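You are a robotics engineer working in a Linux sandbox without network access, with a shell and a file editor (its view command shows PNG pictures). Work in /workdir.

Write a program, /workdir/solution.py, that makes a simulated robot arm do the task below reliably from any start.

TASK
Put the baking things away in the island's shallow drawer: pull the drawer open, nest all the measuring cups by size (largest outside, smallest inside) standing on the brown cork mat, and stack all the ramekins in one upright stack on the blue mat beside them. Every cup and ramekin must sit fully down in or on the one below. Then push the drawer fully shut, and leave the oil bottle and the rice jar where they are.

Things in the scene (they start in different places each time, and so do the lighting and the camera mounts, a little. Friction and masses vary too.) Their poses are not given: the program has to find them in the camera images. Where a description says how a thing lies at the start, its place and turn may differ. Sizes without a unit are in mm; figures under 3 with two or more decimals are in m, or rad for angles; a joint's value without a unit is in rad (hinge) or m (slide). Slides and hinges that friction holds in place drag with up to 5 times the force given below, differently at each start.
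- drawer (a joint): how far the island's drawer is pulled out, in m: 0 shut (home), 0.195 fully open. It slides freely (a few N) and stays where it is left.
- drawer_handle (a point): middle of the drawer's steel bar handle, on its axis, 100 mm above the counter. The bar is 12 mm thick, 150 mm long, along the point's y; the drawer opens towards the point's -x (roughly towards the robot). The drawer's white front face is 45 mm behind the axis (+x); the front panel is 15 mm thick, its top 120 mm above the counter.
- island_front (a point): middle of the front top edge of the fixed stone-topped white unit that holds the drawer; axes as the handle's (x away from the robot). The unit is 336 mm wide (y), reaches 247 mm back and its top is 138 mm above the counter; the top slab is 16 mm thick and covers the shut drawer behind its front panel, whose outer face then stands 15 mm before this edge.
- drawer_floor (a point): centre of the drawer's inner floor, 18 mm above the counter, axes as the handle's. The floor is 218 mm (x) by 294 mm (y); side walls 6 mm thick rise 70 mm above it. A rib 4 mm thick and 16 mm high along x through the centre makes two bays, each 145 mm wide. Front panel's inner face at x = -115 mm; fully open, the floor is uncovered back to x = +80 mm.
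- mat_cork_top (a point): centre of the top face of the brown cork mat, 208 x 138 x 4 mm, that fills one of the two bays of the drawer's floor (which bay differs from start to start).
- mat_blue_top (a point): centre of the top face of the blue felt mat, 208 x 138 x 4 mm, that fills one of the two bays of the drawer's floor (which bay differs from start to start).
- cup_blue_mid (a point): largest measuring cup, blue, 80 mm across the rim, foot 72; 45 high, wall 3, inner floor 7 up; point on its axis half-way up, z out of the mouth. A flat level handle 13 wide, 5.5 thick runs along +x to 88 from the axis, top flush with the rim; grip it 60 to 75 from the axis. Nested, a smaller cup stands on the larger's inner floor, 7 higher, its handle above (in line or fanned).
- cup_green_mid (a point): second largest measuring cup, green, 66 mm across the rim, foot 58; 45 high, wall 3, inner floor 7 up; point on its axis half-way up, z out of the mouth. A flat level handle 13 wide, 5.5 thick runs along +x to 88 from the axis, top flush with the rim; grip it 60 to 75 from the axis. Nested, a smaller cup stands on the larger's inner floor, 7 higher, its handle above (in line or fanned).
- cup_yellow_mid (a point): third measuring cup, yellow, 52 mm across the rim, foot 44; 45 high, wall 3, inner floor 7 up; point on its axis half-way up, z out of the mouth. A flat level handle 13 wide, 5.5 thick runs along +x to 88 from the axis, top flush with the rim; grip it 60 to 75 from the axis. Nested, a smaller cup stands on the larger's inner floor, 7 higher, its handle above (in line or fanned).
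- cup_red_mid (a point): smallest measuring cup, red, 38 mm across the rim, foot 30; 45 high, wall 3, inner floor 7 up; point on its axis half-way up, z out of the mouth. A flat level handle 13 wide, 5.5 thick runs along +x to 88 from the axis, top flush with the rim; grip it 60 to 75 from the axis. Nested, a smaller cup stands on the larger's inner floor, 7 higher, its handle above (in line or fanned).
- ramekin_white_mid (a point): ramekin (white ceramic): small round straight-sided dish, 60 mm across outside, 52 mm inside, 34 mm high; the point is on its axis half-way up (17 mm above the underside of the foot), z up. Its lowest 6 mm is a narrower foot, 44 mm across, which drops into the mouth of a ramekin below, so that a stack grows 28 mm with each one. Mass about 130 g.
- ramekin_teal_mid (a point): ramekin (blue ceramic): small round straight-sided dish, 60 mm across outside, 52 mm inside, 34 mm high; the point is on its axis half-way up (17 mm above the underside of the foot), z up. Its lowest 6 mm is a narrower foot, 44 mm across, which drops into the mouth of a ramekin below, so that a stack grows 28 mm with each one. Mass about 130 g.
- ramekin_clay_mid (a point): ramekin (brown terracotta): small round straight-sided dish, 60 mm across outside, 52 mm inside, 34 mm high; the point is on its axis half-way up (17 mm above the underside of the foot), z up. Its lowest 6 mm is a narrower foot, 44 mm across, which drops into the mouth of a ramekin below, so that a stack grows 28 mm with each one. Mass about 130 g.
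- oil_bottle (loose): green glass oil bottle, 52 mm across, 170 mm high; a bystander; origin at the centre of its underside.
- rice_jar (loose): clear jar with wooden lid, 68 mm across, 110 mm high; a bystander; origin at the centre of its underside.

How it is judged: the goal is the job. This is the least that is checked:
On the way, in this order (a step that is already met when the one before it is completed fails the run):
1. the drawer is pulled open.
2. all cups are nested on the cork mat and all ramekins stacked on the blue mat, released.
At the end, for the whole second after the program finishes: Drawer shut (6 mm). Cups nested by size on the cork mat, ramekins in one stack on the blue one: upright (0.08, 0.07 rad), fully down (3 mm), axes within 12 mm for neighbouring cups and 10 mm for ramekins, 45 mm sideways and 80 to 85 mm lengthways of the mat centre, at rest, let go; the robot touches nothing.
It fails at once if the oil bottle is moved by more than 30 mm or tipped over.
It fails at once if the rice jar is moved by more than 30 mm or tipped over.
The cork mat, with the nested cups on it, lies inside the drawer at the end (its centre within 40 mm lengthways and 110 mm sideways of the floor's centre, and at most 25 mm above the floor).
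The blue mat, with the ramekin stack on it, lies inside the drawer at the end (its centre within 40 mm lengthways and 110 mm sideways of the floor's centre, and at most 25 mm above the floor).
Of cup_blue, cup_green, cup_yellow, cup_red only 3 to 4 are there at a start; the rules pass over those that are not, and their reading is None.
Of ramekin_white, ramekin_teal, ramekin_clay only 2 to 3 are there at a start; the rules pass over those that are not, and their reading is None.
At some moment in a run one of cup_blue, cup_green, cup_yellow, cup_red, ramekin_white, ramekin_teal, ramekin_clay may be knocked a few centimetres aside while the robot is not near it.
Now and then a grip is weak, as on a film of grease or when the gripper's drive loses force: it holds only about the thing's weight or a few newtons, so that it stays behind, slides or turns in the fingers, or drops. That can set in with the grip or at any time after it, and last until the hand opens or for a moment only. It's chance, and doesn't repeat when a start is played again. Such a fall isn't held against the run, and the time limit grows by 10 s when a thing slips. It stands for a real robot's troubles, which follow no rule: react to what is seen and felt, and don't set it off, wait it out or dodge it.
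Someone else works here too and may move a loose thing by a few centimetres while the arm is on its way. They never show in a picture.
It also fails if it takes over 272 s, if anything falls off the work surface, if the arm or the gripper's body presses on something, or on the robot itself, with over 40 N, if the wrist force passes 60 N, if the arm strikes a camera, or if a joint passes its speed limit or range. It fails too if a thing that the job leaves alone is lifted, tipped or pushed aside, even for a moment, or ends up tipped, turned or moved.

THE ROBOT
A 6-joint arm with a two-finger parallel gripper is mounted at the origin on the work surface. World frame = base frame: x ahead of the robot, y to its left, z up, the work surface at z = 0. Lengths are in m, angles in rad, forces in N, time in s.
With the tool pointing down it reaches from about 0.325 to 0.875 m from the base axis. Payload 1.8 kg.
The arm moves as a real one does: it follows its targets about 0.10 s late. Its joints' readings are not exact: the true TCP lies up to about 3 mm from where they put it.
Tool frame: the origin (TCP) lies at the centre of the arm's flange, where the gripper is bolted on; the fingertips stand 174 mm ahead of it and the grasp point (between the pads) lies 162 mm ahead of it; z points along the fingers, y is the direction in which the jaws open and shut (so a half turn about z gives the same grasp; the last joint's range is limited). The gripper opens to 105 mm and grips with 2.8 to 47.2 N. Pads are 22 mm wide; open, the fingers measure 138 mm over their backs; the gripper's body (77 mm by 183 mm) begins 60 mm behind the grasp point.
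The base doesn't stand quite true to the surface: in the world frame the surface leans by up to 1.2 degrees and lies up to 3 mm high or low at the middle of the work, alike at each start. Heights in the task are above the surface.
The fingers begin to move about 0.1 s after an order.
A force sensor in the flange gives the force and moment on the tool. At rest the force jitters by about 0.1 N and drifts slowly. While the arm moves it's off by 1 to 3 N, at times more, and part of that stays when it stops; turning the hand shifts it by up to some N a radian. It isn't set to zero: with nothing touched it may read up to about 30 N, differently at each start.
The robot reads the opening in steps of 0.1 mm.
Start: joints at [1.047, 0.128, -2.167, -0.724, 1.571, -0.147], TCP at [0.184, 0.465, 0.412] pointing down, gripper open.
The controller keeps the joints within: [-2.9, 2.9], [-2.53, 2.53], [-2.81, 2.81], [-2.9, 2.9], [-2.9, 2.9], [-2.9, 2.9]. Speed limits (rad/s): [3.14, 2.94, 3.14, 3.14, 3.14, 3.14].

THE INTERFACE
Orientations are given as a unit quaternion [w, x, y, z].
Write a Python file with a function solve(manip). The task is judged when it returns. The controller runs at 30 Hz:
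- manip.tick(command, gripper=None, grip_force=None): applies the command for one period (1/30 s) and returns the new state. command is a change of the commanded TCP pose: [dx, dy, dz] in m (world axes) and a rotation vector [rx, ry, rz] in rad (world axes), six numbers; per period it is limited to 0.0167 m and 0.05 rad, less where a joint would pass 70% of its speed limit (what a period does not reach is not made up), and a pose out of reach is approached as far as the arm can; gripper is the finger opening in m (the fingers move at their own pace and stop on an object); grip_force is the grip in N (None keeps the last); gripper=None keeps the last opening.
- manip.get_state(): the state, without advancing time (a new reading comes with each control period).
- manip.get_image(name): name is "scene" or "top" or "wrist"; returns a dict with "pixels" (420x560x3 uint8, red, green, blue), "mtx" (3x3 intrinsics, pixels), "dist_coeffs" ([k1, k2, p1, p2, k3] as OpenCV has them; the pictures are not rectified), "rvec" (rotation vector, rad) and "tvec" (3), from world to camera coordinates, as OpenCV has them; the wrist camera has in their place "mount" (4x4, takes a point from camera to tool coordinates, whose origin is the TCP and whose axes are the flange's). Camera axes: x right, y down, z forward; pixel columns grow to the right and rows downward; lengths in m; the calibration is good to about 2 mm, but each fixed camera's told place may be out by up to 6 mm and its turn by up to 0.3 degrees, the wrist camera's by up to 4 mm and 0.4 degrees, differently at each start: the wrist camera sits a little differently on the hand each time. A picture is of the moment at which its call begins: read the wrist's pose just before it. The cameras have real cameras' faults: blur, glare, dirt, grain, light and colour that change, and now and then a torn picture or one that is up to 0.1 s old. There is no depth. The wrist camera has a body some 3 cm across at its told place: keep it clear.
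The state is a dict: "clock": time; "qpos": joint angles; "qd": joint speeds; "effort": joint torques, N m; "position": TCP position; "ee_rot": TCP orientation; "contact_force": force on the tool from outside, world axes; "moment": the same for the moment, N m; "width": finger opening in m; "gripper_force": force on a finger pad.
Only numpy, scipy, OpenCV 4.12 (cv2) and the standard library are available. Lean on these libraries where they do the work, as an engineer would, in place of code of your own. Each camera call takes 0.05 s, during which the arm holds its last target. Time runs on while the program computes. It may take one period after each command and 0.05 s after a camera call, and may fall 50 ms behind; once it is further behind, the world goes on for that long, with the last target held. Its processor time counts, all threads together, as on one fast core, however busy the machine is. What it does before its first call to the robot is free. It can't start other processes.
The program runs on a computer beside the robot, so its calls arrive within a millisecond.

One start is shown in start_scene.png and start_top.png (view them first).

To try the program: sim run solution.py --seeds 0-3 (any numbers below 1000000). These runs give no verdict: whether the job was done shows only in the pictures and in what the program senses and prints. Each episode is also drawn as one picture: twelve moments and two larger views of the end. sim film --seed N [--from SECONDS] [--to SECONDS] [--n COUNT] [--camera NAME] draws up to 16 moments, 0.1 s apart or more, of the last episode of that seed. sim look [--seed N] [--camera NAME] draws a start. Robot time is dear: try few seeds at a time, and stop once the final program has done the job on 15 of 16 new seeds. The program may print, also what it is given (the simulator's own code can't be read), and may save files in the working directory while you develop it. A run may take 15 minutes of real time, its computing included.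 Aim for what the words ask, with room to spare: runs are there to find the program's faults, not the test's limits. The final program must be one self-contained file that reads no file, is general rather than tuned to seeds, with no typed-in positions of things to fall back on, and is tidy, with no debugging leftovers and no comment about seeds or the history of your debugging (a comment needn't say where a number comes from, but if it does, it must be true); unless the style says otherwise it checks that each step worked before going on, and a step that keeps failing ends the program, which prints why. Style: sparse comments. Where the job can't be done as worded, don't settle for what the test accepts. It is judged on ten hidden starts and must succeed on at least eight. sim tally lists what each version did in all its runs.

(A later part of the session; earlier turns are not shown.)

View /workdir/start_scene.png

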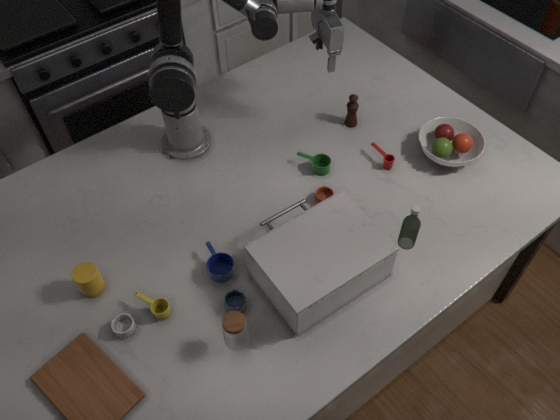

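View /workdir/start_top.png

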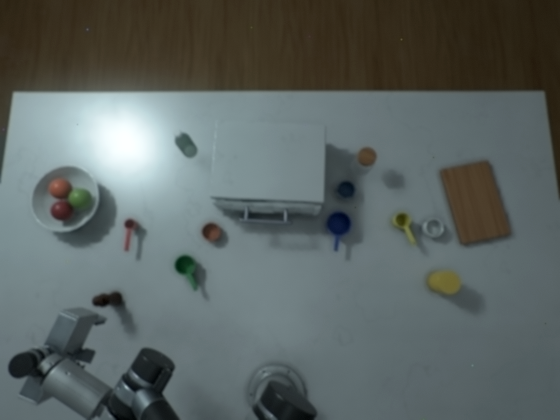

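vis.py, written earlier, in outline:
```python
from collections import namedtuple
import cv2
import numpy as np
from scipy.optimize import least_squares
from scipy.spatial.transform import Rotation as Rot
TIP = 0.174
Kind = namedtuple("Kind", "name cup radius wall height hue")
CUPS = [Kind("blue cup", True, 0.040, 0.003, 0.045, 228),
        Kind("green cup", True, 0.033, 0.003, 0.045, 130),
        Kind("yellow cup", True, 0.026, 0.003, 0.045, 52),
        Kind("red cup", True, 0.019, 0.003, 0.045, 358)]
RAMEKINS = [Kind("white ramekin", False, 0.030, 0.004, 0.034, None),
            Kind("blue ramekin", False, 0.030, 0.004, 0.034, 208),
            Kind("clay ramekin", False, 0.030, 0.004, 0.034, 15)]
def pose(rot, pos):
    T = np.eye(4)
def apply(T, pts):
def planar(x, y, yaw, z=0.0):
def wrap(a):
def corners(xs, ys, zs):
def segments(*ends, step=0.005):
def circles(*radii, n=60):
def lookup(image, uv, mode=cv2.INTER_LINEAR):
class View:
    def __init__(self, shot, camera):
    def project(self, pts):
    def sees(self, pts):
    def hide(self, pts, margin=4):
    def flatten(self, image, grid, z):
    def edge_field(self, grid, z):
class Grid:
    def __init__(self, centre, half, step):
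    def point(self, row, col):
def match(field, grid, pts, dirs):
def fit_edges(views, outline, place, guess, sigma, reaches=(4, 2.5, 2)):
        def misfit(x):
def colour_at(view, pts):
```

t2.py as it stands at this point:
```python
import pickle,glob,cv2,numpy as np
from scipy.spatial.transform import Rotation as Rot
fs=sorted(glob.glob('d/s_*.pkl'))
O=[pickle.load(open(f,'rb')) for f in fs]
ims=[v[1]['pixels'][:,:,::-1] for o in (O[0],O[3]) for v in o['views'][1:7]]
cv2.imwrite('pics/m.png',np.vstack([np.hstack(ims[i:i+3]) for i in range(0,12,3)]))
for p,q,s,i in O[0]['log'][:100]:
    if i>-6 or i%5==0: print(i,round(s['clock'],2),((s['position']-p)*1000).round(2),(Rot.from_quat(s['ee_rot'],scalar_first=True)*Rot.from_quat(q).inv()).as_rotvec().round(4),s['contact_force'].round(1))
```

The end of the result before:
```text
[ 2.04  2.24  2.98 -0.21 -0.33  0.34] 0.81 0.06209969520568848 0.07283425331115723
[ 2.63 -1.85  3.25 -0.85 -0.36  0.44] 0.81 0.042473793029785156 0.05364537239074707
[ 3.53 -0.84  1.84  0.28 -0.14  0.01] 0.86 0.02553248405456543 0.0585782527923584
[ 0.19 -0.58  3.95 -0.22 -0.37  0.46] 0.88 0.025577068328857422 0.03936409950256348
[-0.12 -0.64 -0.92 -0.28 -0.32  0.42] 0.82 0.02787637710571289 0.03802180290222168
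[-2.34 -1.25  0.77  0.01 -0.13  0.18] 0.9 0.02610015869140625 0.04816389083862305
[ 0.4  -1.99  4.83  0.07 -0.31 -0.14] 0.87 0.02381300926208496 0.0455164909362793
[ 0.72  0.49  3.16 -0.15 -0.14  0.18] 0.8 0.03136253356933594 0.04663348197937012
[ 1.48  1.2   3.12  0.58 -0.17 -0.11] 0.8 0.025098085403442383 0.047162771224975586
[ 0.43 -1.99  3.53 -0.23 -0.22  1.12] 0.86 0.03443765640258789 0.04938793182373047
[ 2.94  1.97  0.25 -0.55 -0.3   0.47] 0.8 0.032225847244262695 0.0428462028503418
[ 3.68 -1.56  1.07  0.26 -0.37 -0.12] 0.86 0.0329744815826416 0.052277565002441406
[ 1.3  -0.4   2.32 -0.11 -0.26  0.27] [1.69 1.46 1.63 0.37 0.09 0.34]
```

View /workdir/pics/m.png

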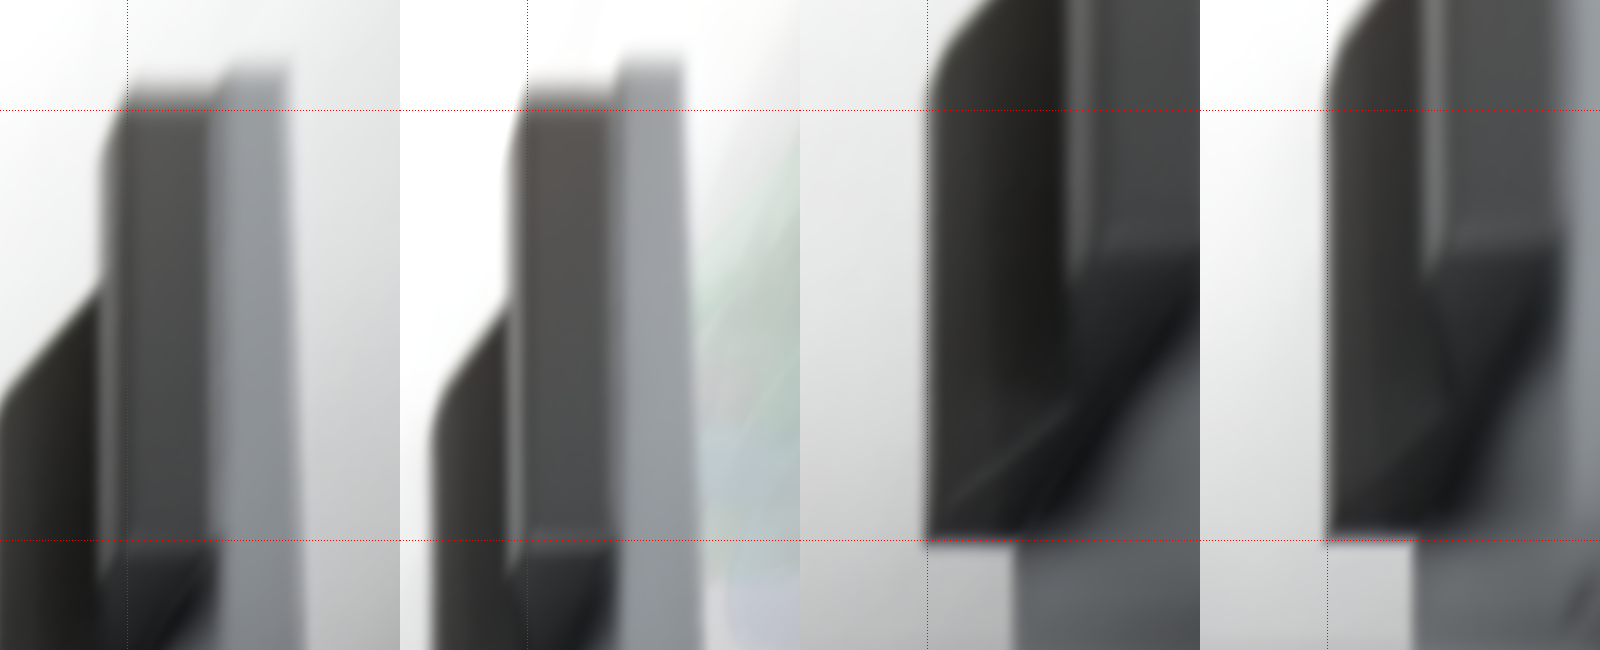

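```bash
cd /workdir; cat > t4.py <<'E'
import pickle,glob,time
from vis import *
from scipy import ndimage
np.set_printoptions(precision=2,suppress=True,linewidth=150)
def outline(w,xf=.011,xr=-.010,zt=.174,zb=.131):
    e=[]
    for s in(-1,1):
        y=s*w/2
        e+=[((xf,y+s*.001,zt),(xf,y+s*.008,zt)),((xr,y,zb+.003),(xr,y,zt-.003)),((xr,y+s*.001,zb),(xr,y+s*.007,zb))]
    return segments(*e,step=.001)
def load(f):
    o=pickle.load(open(f,'rb')); s,sh=o['views'][0]; M=sh['mount']; c=M[:3,3]
    def place(x):
        R=Rot.from_rotvec(x[3:]); return np.linalg.inv(pose(R,c-R.apply(c)+x[:3]))
    x,q=fit_edges([View(sh,M)],outline(s['width']),place,np.zeros(6),np.r_[[.003]*3,[.0005]*3],(10,6,3,2))
    x[:3]-=[.0013,0,.0023]
    M=np.linalg.inv(place(x))@M; V=[]
    for s,sh in o['views']:
        T=pose(Rot.from_quat(s['ee_rot'],scalar_first=True),s['position']); v=View(sh,T@M)
        for g in(-1,1): v.hide(apply(T,corners((-.013,.013),(g*s['width']/2,g*(s['width']/2+.018)),(.08,TIP))))
        v.hide(apply(T,corners((-.04,.04),(-.1,.1),(.09,.104)))); v.hide(apply(T,corners((-.02,.02),(-.1,-.05),(.09,.112)))); v.hide(apply(T,corners((-.02,.02),(.1,.05),(.09,.112))))
        V.append(v)
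    return o,V
if __name__=='__main__':
  for f in sorted(glob.glob('d/s_*.pkl')):
    o,V=load(f); t=time.time(); c=[]
    for v in V[1:]:
        g=Grid(v.camera[:2,3],.26,.0015)
        F={z:v.edge_field(g,z) for z in(.034,.045)}
        for k in CUPS+RAMEKINS[:1]:
            s,n=match(F[k.height],g,*circles(k.radius,k.radius-k.wall,n=90))
            s=s/np.maximum(n,.8)
            for r,cc in zip(*np.nonzero((s>.25)&(s==cv2.dilate(s,np.ones((15,15)))))):
                p=np.r_[g.point(r,cc),k.height]
                col=colour_at(v,p+circles(k.radius-.002,k.radius*.7,k.radius*.3,n=20)[0])
                c.append((s[r,cc],k,p,col))
    print(f,time.time()-t,len(c))
    done=[]
    for s,k,p,col in sorted(c,key=lambda a:-a[0]):
        if any(np.linalg.norm(p-q)<.02 and k==kk for q,kk in done): continue
        done.append((p,k))
        h,sat=hue_sat(col)
        if k.cup and (sat<.3 or abs((h-k.hue+180)%360-180)>30): continue
        vs=[v for v in V[1:] if v.sees(p+circles(k.radius)[0]).mean()>.7]
        x,q=fit_edges(vs,circles(k.radius,k.radius-k.wall),lambda x:planar(x[0],x[1],0,x[2]),p,np.ones(3)*.01,(8,4,2.5,2))
        print('  %-14s s=%.2f h=%3.0f sat=%.2f v=%.2f'%(k.name,s,h,sat,col.max()),(x[:2]*1000).round(),'dz %.1f q=%.2f'%((x[2]-k.height)*1000,q),len(vs))
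E
python3 t4.py
```

```text
d/s_1799216204102366485.pkl 1.4545016288757324 254
  red cup        s=0.89 h=  1 sat=0.85 v=0.58 [ 438. -214.] dz 1.2 q=0.45 2
  green cup      s=0.86 h=106 sat=0.57 v=0.31 [511. 492.] dz 0.8 q=0.42 2
  yellow cup     s=0.86 h= 52 sat=0.81 v=0.56 [ 538. -295.] dz -1.4 q=0.49 4
  white ramekin  s=0.83 h=211 sat=0.43 v=0.43 [ 554. -187.] dz -0.0 q=0.56 5
  white ramekin  s=0.82 h= 90 sat=0.51 v=0.32 [512. 487.] dz 25.0 q=0.48 2
  white ramekin  s=0.72 h= 52 sat=0.02 v=0.78 [472. 362.] dz -3.4 q=0.59 3
  white ramekin  s=0.62 h= 49 sat=0.47 v=0.65 [ 537. -296.] dz -1.0 q=0.35 4
Traceback (most recent call last):
  File "/workdir/t4.py", line 45, in <module>
    x,q=fit_edges(vs,circles(k.radius,k.radius-k.wall),lambda x:planar(x[0],x[1],0,x[2]),p,np.ones(3)*.01,(8,4,2.5,2))
        ~~~~~~~~~^^^^^^^^^^^^^^^^^^^^^^^^^^^^^^^^^^^^^^^^^^^^^^^^^^^^^^^^^^^^^^^^^^^^^^^^^^^^^^^^^^^^^^^^^^^^^^^^^^^^^
  File "/workdir/vis.py", line 165, in fit_edges
    weights = np.concatenate([f[4] for f in found])
ValueError: need at least one array to concatenate
```

```bash
cd /workdir; sed -i 's/        x,q=fit_edges(vs/        if not vs or s<.4: continue\n        x,q=fit_edges(vs/; s/>\.7\]/>.5]/' t4.py; python3 t4.py
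```

```text
d/s_1799216204102366485.pkl 1.3398339748382568 254
  red cup        s=0.89 h=  1 sat=0.85 v=0.58 [ 438. -214.] dz 1.2 q=0.45 2
  green cup      s=0.86 h=106 sat=0.57 v=0.31 [511. 492.] dz 1.5 q=0.41 3
  yellow cup     s=0.86 h= 52 sat=0.81 v=0.56 [ 538. -295.] dz -1.4 q=0.49 4
  white ramekin  s=0.83 h=211 sat=0.43 v=0.43 [ 554. -187.] dz -0.0 q=0.56 5
  white ramekin  s=0.82 h= 90 sat=0.51 v=0.32 [512. 492.] dz 11.5 q=0.44 3
  white ramekin  s=0.72 h= 52 sat=0.02 v=0.78 [472. 362.] dz -3.4 q=0.59 3
  white ramekin  s=0.62 h= 49 sat=0.47 v=0.65 [ 537. -296.] dz -1.0 q=0.35 4
  white ramekin  s=0.61 h= 20 sat=0.64 v=0.47 [ 379. -333.] dz -4.2 q=0.49 1
  red cup        s=0.50 h= 21 sat=0.65 v=0.47 [ 384. -340.] dz -7.5 q=0.43 2
  yellow cup     s=0.47 h= 54 sat=0.47 v=0.65 [ 537. -272.] dz 0.8 q=0.28 4
  white ramekin  s=0.47 h= 80 sat=0.12 v=0.58 [760. 325.] dz 7.4 q=0.36 1
  white ramekin  s=0.46 h=211 sat=0.29 v=0.39 [ 551. -203.] dz -4.9 q=0.32 5
  white ramekin  s=0.44 h=234 sat=0.71 v=0.34 [383. 230.] dz 40.7 q=0.48 1
  blue cup       s=0.43 h=207 sat=0.32 v=0.56 [ 544. -197.] dz -8.5 q=0.26 5
  white ramekin  s=0.41 h=  0 sat=0.64 v=0.45 [554. 673.] dz 40.1 q=0.43 1
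d/s_1799216204563287527.pkl 1.6189320087432861 309
  blue cup       s=0.93 h=225 sat=0.71 v=0.52 [ 543. -465.] dz 0.1 q=0.40 3
  green cup      s=0.91 h=131 sat=0.55 v=0.45 [ 483. -245.] dz 0.3 q=0.49 4
  white ramekin  s=0.90 h= 16 sat=0.58 v=0.42 [ 599. -278.] dz -1.4 q=0.49 4
  yellow cup     s=0.89 h= 41 sat=0.87 v=0.45 [633. 331.] dz 2.5 q=0.47 4
  white ramekin  s=0.82 h=130 sat=0.60 v=0.39 [ 484. -245.] dz 12.5 q=0.44 4
  white ramekin  s=0.80 h=214 sat=0.50 v=0.41 [ 489. -377.] dz -2.0 q=0.62 3
  white ramekin  s=0.71 h= 32 sat=0.07 v=0.58 [510. 308.] dz -0.3 q=0.45 4
  white ramekin  s=0.68 h=228 sat=0.63 v=0.45 [ 540. -464.] dz -9.7 q=0.42 3
  red cup        s=0.66 h= 15 sat=0.61 v=0.40 [ 596. -286.] dz -7.8 q=0.38 4
  green cup      s=0.59 h=131 sat=0.68 v=0.37 [ 483. -235.] dz -17.2 q=0.35 4
  white ramekin  s=0.59 h= 45 sat=0.77 v=0.52 [635. 331.] dz -4.3 q=0.31 4
  white ramekin  s=0.57 h= 21 sat=0.67 v=0.30 [ 594. -267.] dz -4.7 q=0.39 4
  white ramekin  s=0.52 h= 35 sat=0.03 v=0.66 [511. 284.] dz -2.7 q=0.32 4
  red cup        s=0.50 h= 17 sat=0.76 v=0.30 [ 595. -267.] dz -7.4 q=0.37 4
  white ramekin  s=0.49 h=  0 sat=0.64 v=0.38 [551. 664.] dz 60.5 q=0.34 1
  white ramekin  s=0.44 h=124 sat=0.00 v=0.70 [525.  42.] dz 6.1 q=0.28 5
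  white ramekin  s=0.43 h=122 sat=0.06 v=0.51 [723. 306.] dz -1.8 q=0.30 2
  white ramekin  s=0.40 h= 83 sat=0.53 v=0.59 [590. 624.] dz 69.1 q=0.38 1
d/s_1799216205027289579.pkl 1.235743522644043 248
  red cup        s=0.92 h=359 sat=0.74 v=0.53 [ 564. -306.] dz 0.4 q=0.45 4
  green cup      s=0.86 h=130 sat=0.44 v=0.40 [544. 238.] dz 0.8 q=0.48 4
  blue cup       s=0.86 h=223 sat=0.53 v=0.74 [511. 510.] dz -3.9 q=0.47 2
  white ramekin  s=0.86 h=213 sat=0.40 v=0.73 [476. 355.] dz -0.6 q=0.64 3
  white ramekin  s=0.80 h=131 sat=0.49 v=0.40 [545. 240.] dz 10.5 q=0.38 4
  white ramekin  s=0.61 h=218 sat=0.27 v=0.70 [481. 336.] dz 6.1 q=0.38 4
  white ramekin  s=0.59 h= 64 sat=0.02 v=0.83 [ 379. -469.] dz -6.8 q=0.42 2
  white ramekin  s=0.49 h=227 sat=0.56 v=0.79 [505. 501.] dz 9.8 q=0.35 3
  white ramekin  s=0.47 h=227 sat=0.35 v=0.69 [522. 486.] dz -6.2 q=0.36 3
  white ramekin  s=0.45 h=359 sat=0.47 v=0.52 [551. 667.] dz 57.4 q=0.32 1
  green cup      s=0.41 h=134 sat=0.45 v=0.55 [545. 219.] dz -0.7 q=0.34 4
d/s_1799216207271180066.pkl 1.3284034729003906 296
  blue cup       s=0.88 h=227 sat=0.61 v=0.63 [ 500. -286.] dz 1.6 q=0.40 4
  white ramekin  s=0.88 h= 12 sat=0.42 v=0.55 [ 621. -343.] dz 0.5 q=0.47 4
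  white ramekin  s=0.87 h=190 sat=0.05 v=0.88 [ 407. -443.] dz -2.6 q=0.53 2
  red cup        s=0.85 h=358 sat=0.65 v=0.44 [531. 538.] dz -3.5 q=0.54 2
  yellow cup     s=0.83 h= 47 sat=0.52 v=0.67 [ 546. -477.] dz -0.0 q=0.47 3
  white ramekin  s=0.82 h=209 sat=0.45 v=0.74 [466. 252.] dz 0.3 q=0.51 4
  white ramekin  s=0.57 h= 49 sat=0.55 v=0.72 [ 548. -482.] dz 4.6 q=0.24 3
  white ramekin  s=0.54 h=321 sat=0.00 v=0.99 [491. 518.] dz -7.6 q=0.27 2
  red cup        s=0.53 h= 13 sat=0.48 v=0.53 [ 609. -340.] dz -10.0 q=0.41 4
  blue cup       s=0.53 h=208 sat=0.35 v=0.63 [462. 240.] dz -12.0 q=0.27 4
  white ramekin  s=0.52 h=227 sat=0.58 v=0.64 [ 511. -289.] dz 6.0 q=0.26 4
  white ramekin  s=0.52 h=227 sat=0.59 v=0.59 [ 491. -278.] dz 3.4 q=0.20 4
  white ramekin  s=0.48 h=209 sat=0.27 v=0.60 [464. 230.] dz -10.0 q=0.33 4
  white ramekin  s=0.46 h=225 sat=0.56 v=0.61 [ 502. -268.] dz -9.7 q=0.20 4
  blue cup       s=0.45 h=227 sat=0.63 v=0.57 [ 502. -278.] dz -20.5 q=0.33 4
  white ramekin  s=0.42 h=112 sat=0.06 v=0.57 [725. 333.] dz -9.6 q=0.16 2
  white ramekin  s=0.42 h=206 sat=0.04 v=0.70 [641.  78.] dz -2.5 q=0.29 4
  white ramekin  s=0.41 h=354 sat=0.29 v=0.51 [552. 662.] dz 61.3 q=0.33 1
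d/s_1799216242346585515.pkl 1.3454482555389404 340
  red cup        s=0.91 h= 12 sat=0.83 v=0.45 [561. 456.] dz 0.0 q=0.50 3
  green cup      s=0.89 h=131 sat=0.52 v=0.38 [ 488. -279.] dz 1.3 q=0.50 4
  blue cup       s=0.89 h=226 sat=0.69 v=0.69 [513. 336.] dz -0.1 q=0.45 4
  white ramekin  s=0.88 h=215 sat=0.47 v=0.43 [ 464. -515.] dz 2.0 q=0.68 2
  yellow cup     s=0.87 h= 44 sat=0.66 v=0.62 [ 530. -381.] dz 0.2 q=0.44 3
  white ramekin  s=0.82 h=132 sat=0.52 v=0.36 [ 490. -278.] dz 11.0 q=0.38 4
  white ramekin  s=0.75 h=234 sat=0.04 v=0.69 [ 622. -281.] dz -0.4 q=0.55 4
  white ramekin  s=0.61 h= 46 sat=0.60 v=0.65 [ 532. -384.] dz 0.7 q=0.32 3
  white ramekin  s=0.57 h=133 sat=0.45 v=0.41 [ 490. -290.] dz -5.5 q=0.33 4
  white ramekin  s=0.53 h=111 sat=0.14 v=0.48 [775. 284.] dz -20.9 q=0.39 2
  white ramekin  s=0.53 h=227 sat=0.50 v=0.55 [511. 319.] dz -1.7 q=0.30 4
  white ramekin  s=0.53 h=229 sat=0.64 v=0.47 [504. 344.] dz 3.4 q=0.26 4
  white ramekin  s=0.47 h=  0 sat=0.58 v=0.40 [551. 665.] dz 59.6 q=0.32 1
  white ramekin  s=0.46 h= 23 sat=0.43 v=0.68 [ 768. -266.] dz -4.9 q=0.30 2
  green cup      s=0.45 h=135 sat=0.58 v=0.41 [ 490. -270.] dz -20.7 q=0.33 4
  white ramekin  s=0.43 h= 84 sat=0.49 v=0.62 [592. 628.] dz 61.6 q=0.48 1
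  blue cup       s=0.41 h=223 sat=0.53 v=0.65 [507. 306.] dz 1.7 q=0.25 4
d/s_1799216243983285057.pkl 1.6065514087677002 281
  white ramekin  s=0.90 h=200 sat=0.02 v=1.07 [551. 397.] dz -4.9 q=0.62 3
  blue cup       s=0.88 h=227 sat=0.71 v=0.72 [605. 298.] dz 0.8 q=0.37 4
  green cup      s=0.88 h=130 sat=0.59 v=0.35 [ 642. -415.] dz -0.1 q=0.51 3
  white ramekin  s=0.87 h= 19 sat=0.73 v=0.43 [ 498. -318.] dz -2.2 q=0.52 4
  white ramekin  s=0.79 h=132 sat=0.68 v=0.35 [ 641. -414.] dz 15.2 q=0.43 3
  red cup        s=0.69 h= 18 sat=0.73 v=0.49 [ 503. -316.] dz 6.8 q=0.44 4
  white ramekin  s=0.57 h=227 sat=0.77 v=0.53 [599. 299.] dz -4.3 q=0.51 4
  white ramekin  s=0.56 h= 94 sat=0.01 v=0.74 [529. 383.] dz -8.5 q=0.28 3
  green cup      s=0.45 h=130 sat=0.47 v=0.30 [ 629. -400.] dz -7.3 q=0.39 3
  white ramekin  s=0.45 h= 83 sat=0.52 v=0.67 [606. 649.] dz 21.4 q=0.36 1
  white ramekin  s=0.45 h=262 sat=0.04 v=0.68 [545. -72.] dz -0.1 q=0.33 4
  white ramekin  s=0.44 h=  2 sat=0.68 v=0.49 [554. 668.] dz 49.7 q=0.46 1
  white ramekin  s=0.44 h=126 sat=0.43 v=0.30 [ 634. -404.] dz -14.7 q=0.42 3
  white ramekin  s=0.43 h=115 sat=0.07 v=0.53 [723. 328.] dz -21.8 q=0.32 3
  red cup        s=0.41 h= 17 sat=0.78 v=0.45 [625. 679.] dz 18.9 q=0.38 1
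d/s_1799216246420965492.pkl 1.3135695457458496 283
  red cup        s=0.91 h=357 sat=0.90 v=0.41 [ 660. -327.] dz 1.9 q=0.47 4
  white ramekin  s=0.90 h= 17 sat=0.55 v=0.75 [525. 176.] dz 0.2 q=0.51 5
  green cup      s=0.89 h=136 sat=0.52 v=0.47 [ 500. -422.] dz 1.0 q=0.48 3
  blue cup       s=0.89 h=224 sat=0.63 v=0.69 [656. 390.] dz -0.1 q=0.47 3
  white ramekin  s=0.87 h=137 sat=0.61 v=0.40 [ 500. -420.] dz 15.9 q=0.42 3
  white ramekin  s=0.86 h=214 sat=0.48 v=0.54 [ 545. -337.] dz -0.6 q=0.62 4
  red cup        s=0.60 h= 17 sat=0.57 v=0.74 [534. 170.] dz -1.9 q=0.32 5
  white ramekin  s=0.53 h= 19 sat=0.42 v=0.67 [528. 159.] dz -4.7 q=0.31 5
  red cup        s=0.52 h= 16 sat=0.63 v=0.47 [525. 186.] dz -10.9 q=0.36 4
  white ramekin  s=0.50 h=228 sat=0.69 v=0.52 [644. 393.] dz 13.7 q=0.34 3
  white ramekin  s=0.44 h=359 sat=0.47 v=0.38 [551. 666.] dz 53.1 q=0.33 1
  yellow cup     s=0.44 h= 23 sat=0.30 v=0.57 [529. 138.] dz 0.0 q=0.26 5
  white ramekin  s=0.43 h=225 sat=0.75 v=0.64 [653. 375.] dz 5.9 q=0.35 3
  white ramekin  s=0.42 h=107 sat=0.11 v=0.48 [730. 326.] dz -24.7 q=0.37 2
  blue cup       s=0.42 h=225 sat=0.61 v=0.60 [646. 361.] dz 3.6 q=0.33 3
d/s_1799216247067440274.pkl 1.326815128326416 281
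  green cup      s=0.90 h=129 sat=0.50 v=0.39 [ 558. -236.] dz 2.0 q=0.47 4
  blue cup       s=0.89 h=228 sat=0.61 v=0.60 [427. 397.] dz -0.2 q=0.47 2
  red cup        s=0.88 h=  4 sat=0.66 v=0.44 [518. 498.] dz -2.0 q=0.46 2
  yellow cup     s=0.86 h= 47 sat=0.60 v=0.61 [ 555. -482.] dz -0.8 q=0.44 3
  white ramekin  s=0.86 h= 15 sat=0.62 v=0.56 [581. 286.] dz 0.9 q=0.57 4
  white ramekin  s=0.81 h=359 sat=0.03 v=0.70 [ 604. -377.] dz 2.2 q=0.62 3
  white ramekin  s=0.74 h=130 sat=0.51 v=0.37 [ 557. -236.] dz 14.5 q=0.41 4
  white ramekin  s=0.61 h= 52 sat=0.63 v=0.66 [ 556. -485.] dz -1.3 q=0.35 3
  red cup        s=0.55 h= 14 sat=0.59 v=0.64 [587. 287.] dz 3.1 q=0.47 4
  white ramekin  s=0.49 h=116 sat=0.08 v=0.49 [697. 295.] dz -20.6 q=0.30 4
  white ramekin  s=0.49 h=130 sat=0.31 v=0.44 [ 558. -249.] dz -7.5 q=0.44 4
  white ramekin  s=0.45 h=231 sat=0.55 v=0.52 [437. 406.] dz 12.4 q=0.40 2
  white ramekin  s=0.44 h=  4 sat=0.17 v=0.62 [602. 265.] dz -19.1 q=0.36 4
```

```bash
cd /workdir; python3 - <<'E'
s=open('t4.py').read()
a=s.index("        v.hide(apply(T,corners((-.04"); b=s.index("        V.append")
s=s[:a]+"        v.valid[384:]=0\n        for g in(-1,1): v.hide(apply(T,corners((-.012,.012),(g*s['width']/2,g*.12),(.08,.105))))\n"+s[b:]
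open('t4.py','w').write(s)
E
cat > t5.py <<'E'
from t4 import *
BAR=segments(((-.006,-.072,.1),(-.006,.072,.1)),((.006,-.072,.1),(.006,.072,.1)),((-.004,.075,.1),(.004,.075,.1)),((-.004,-.075,.1),(.004,-.075,.1)),step=.003)
SLAB=segments(((.06,-.168,.138),(.06,.168,.138)),((.06,-.168,.138),(.16,-.168,.138)),((.06,.168,.138),(.16,.168,.138)),step=.003)
out=[];out2=[]
for f in sorted(glob.glob('d/s_*.pkl')):
    o,V=load(f); t=time.time()
    g=Grid((.6,0),(.25,.4),.003); F={}
    for z in(.1,.138):
        fs=np.sum([v.edge_field(g,z) for v in V[2:7]],0); F[z]=fs/np.maximum(fs[2],1)
    best=[]
    for yaw in np.radians(np.arange(-30,31,1.5)):
        T=planar(0,0,yaw); s=0
        for z,(p,d) in((.1,BAR),(.138,SLAB)): s=s+match(F[z],g,apply(T,p),apply(T,d))[0]/2
        r,c=np.unravel_index(s.argmax(),s.shape); best.append((s[r,c],*g.point(r,c),yaw))
    best.sort(reverse=True); b=best[0]
    ol=tuple(np.vstack(a) for a in zip(BAR,SLAB))
    x,q=fit_edges(V[2:7],ol,lambda x:planar(*x),[*b[1:],0],np.array([.005,.005,.03,.005]))
    x2,q2=fit_edges(V[2:7],SLAB,lambda x:planar(*x),x,np.array([.005,.005,.03,.005]))
    print(np.array([a[0] for a in best[:6]]),np.array(b[1:])*1000,x*1000,q,x2*1000,q2,time.time()-t)
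    v=V[4]; im=np.clip(v.rgb*200*(.6+.4*v.valid[...,None]),0,255).astype('uint8')
    for u in v.project(apply(planar(*x),ol[0])): im[np.clip(int(u[1]+.5),0,419),np.clip(int(u[0]+.5),0,559)]=(255,0,0)
    out.append(im)
    # hull
    t=time.time()
    def fixed(sh):
        return View(sh,np.linalg.inv(pose(Rot.from_rotvec(sh['rvec']),sh['tvec'])))
    A=V+[fixed(o['top']),fixed(o['scene'])]
    g=Grid((.52,0),(.36,.7),.004); H=np.zeros((g.ny,g.nx))
    M=[]
    for v in A:
        l=cv2.GaussianBlur(np.log(v.rgb+.05),(0,0),1); M.append(np.uint8((np.ptp(l,axis=2)>.22)|(l.max(2)<-1.3))*v.valid)
    for z in np.arange(.01,.18,.01):
        n=sum(v.flatten(v.valid,g,z) for v in A); k=sum(v.flatten(m,g,z) for v,m in zip(A,M))
        H[(n>=2)&(k>=np.where(n>=5,n-1,n))]=z
    print(time.time()-t)
    h=cv2.applyColorMap(np.uint8(H.T[::-1,::-1]/.18*255),cv2.COLORMAP_JET)
    fl=np.clip(A[-2].flatten(A[-2].rgb,g,.03)*200,0,255).astype('uint8').transpose(1,0,2)[::-1,::-1,::-1]
    out2.append(np.hstack([h,fl]))
out.append(0*im)
cv2.imwrite('pics/m.png',np.vstack([np.hstack(out[i:i+3]) for i in range(0,9,3)])[:,:,::-1])
cv2.imwrite('pics/m2.png',np.vstack([np.hstack(out2[i:i+2]) for i in range(0,8,2)]))
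E
python3 t5.py
```

View /workdir/pics/m.png

View /workdir/pics/m2.png

```text
[0.74 0.72 0.68 0.64 0.6  0.57] [530.    29.   104.72] [529.58  26.98 114.49   2.56] 0.4393939393939394 [529.28  26.99 114.     2.53] 0.5156794425087108 1.2566218376159668
0.9447457790374756
[0.76 0.74 0.73 0.69 0.65 0.59] [512.    32.    26.18] [509.94  34.79  27.88   0.27] 0.5343283582089552 [510.03  34.94  28.26  -0.15] 0.5996592844974447 1.4588792324066162
1.0374889373779297
[0.72 0.69 0.68 0.61 0.6  0.52] [572.    11.   -26.18] [570.21  11.42 -27.18   0.53] 0.4498956158663883 [569.31  12.18 -33.42   0.27] 0.47435897435897434 1.8301770687103271
1.0839550495147705
[0.66 0.66 0.66 0.63 0.59 0.59] [575.    68.   183.26] [573.5   68.16 189.78   2.05] 0.5626373626373626 [573.74  68.59 189.73   0.94] 0.5805168986083499 1.8469984531402588
1.0692417621612549
[0.74 0.68 0.68 0.63 0.59 0.55] [629.   2.   0.] [629.63   3.22  -1.79  -0.94] 0.5790251107828656 [626.67   3.44  -9.18   0.46] 0.6380597014925373 1.3418684005737305
0.9022030830383301
[0.72 0.69 0.67 0.65 0.64 0.6 ] [ 530.    -70.   -287.98] [ 529.49  -67.83 -287.18   -0.56] 0.5619918699186992 [ 529.08  -67.64 -285.08    0.6 ] 0.7398230088495575 1.3445091247558594
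0.7988250255584717
[0.73 0.68 0.66 0.63 0.59 0.54] [620.    32.   -52.36] [617.66  29.96 -46.62   0.71] 0.5211678832116788 [615.97  29.23 -38.37   0.83] 0.5575539568345323 1.3575611114501953
0.7628304958343506
[0.66 0.63 0.59 0.58 0.53 0.5 ] [ 617.    -76.   -104.72] [ 617.04  -76.47 -103.94   -1.04] 0.6105417276720352 [ 616.48  -76.33 -103.      0.05] 0.8623188405797102 1.480950117111206
1.0149953365325928
```

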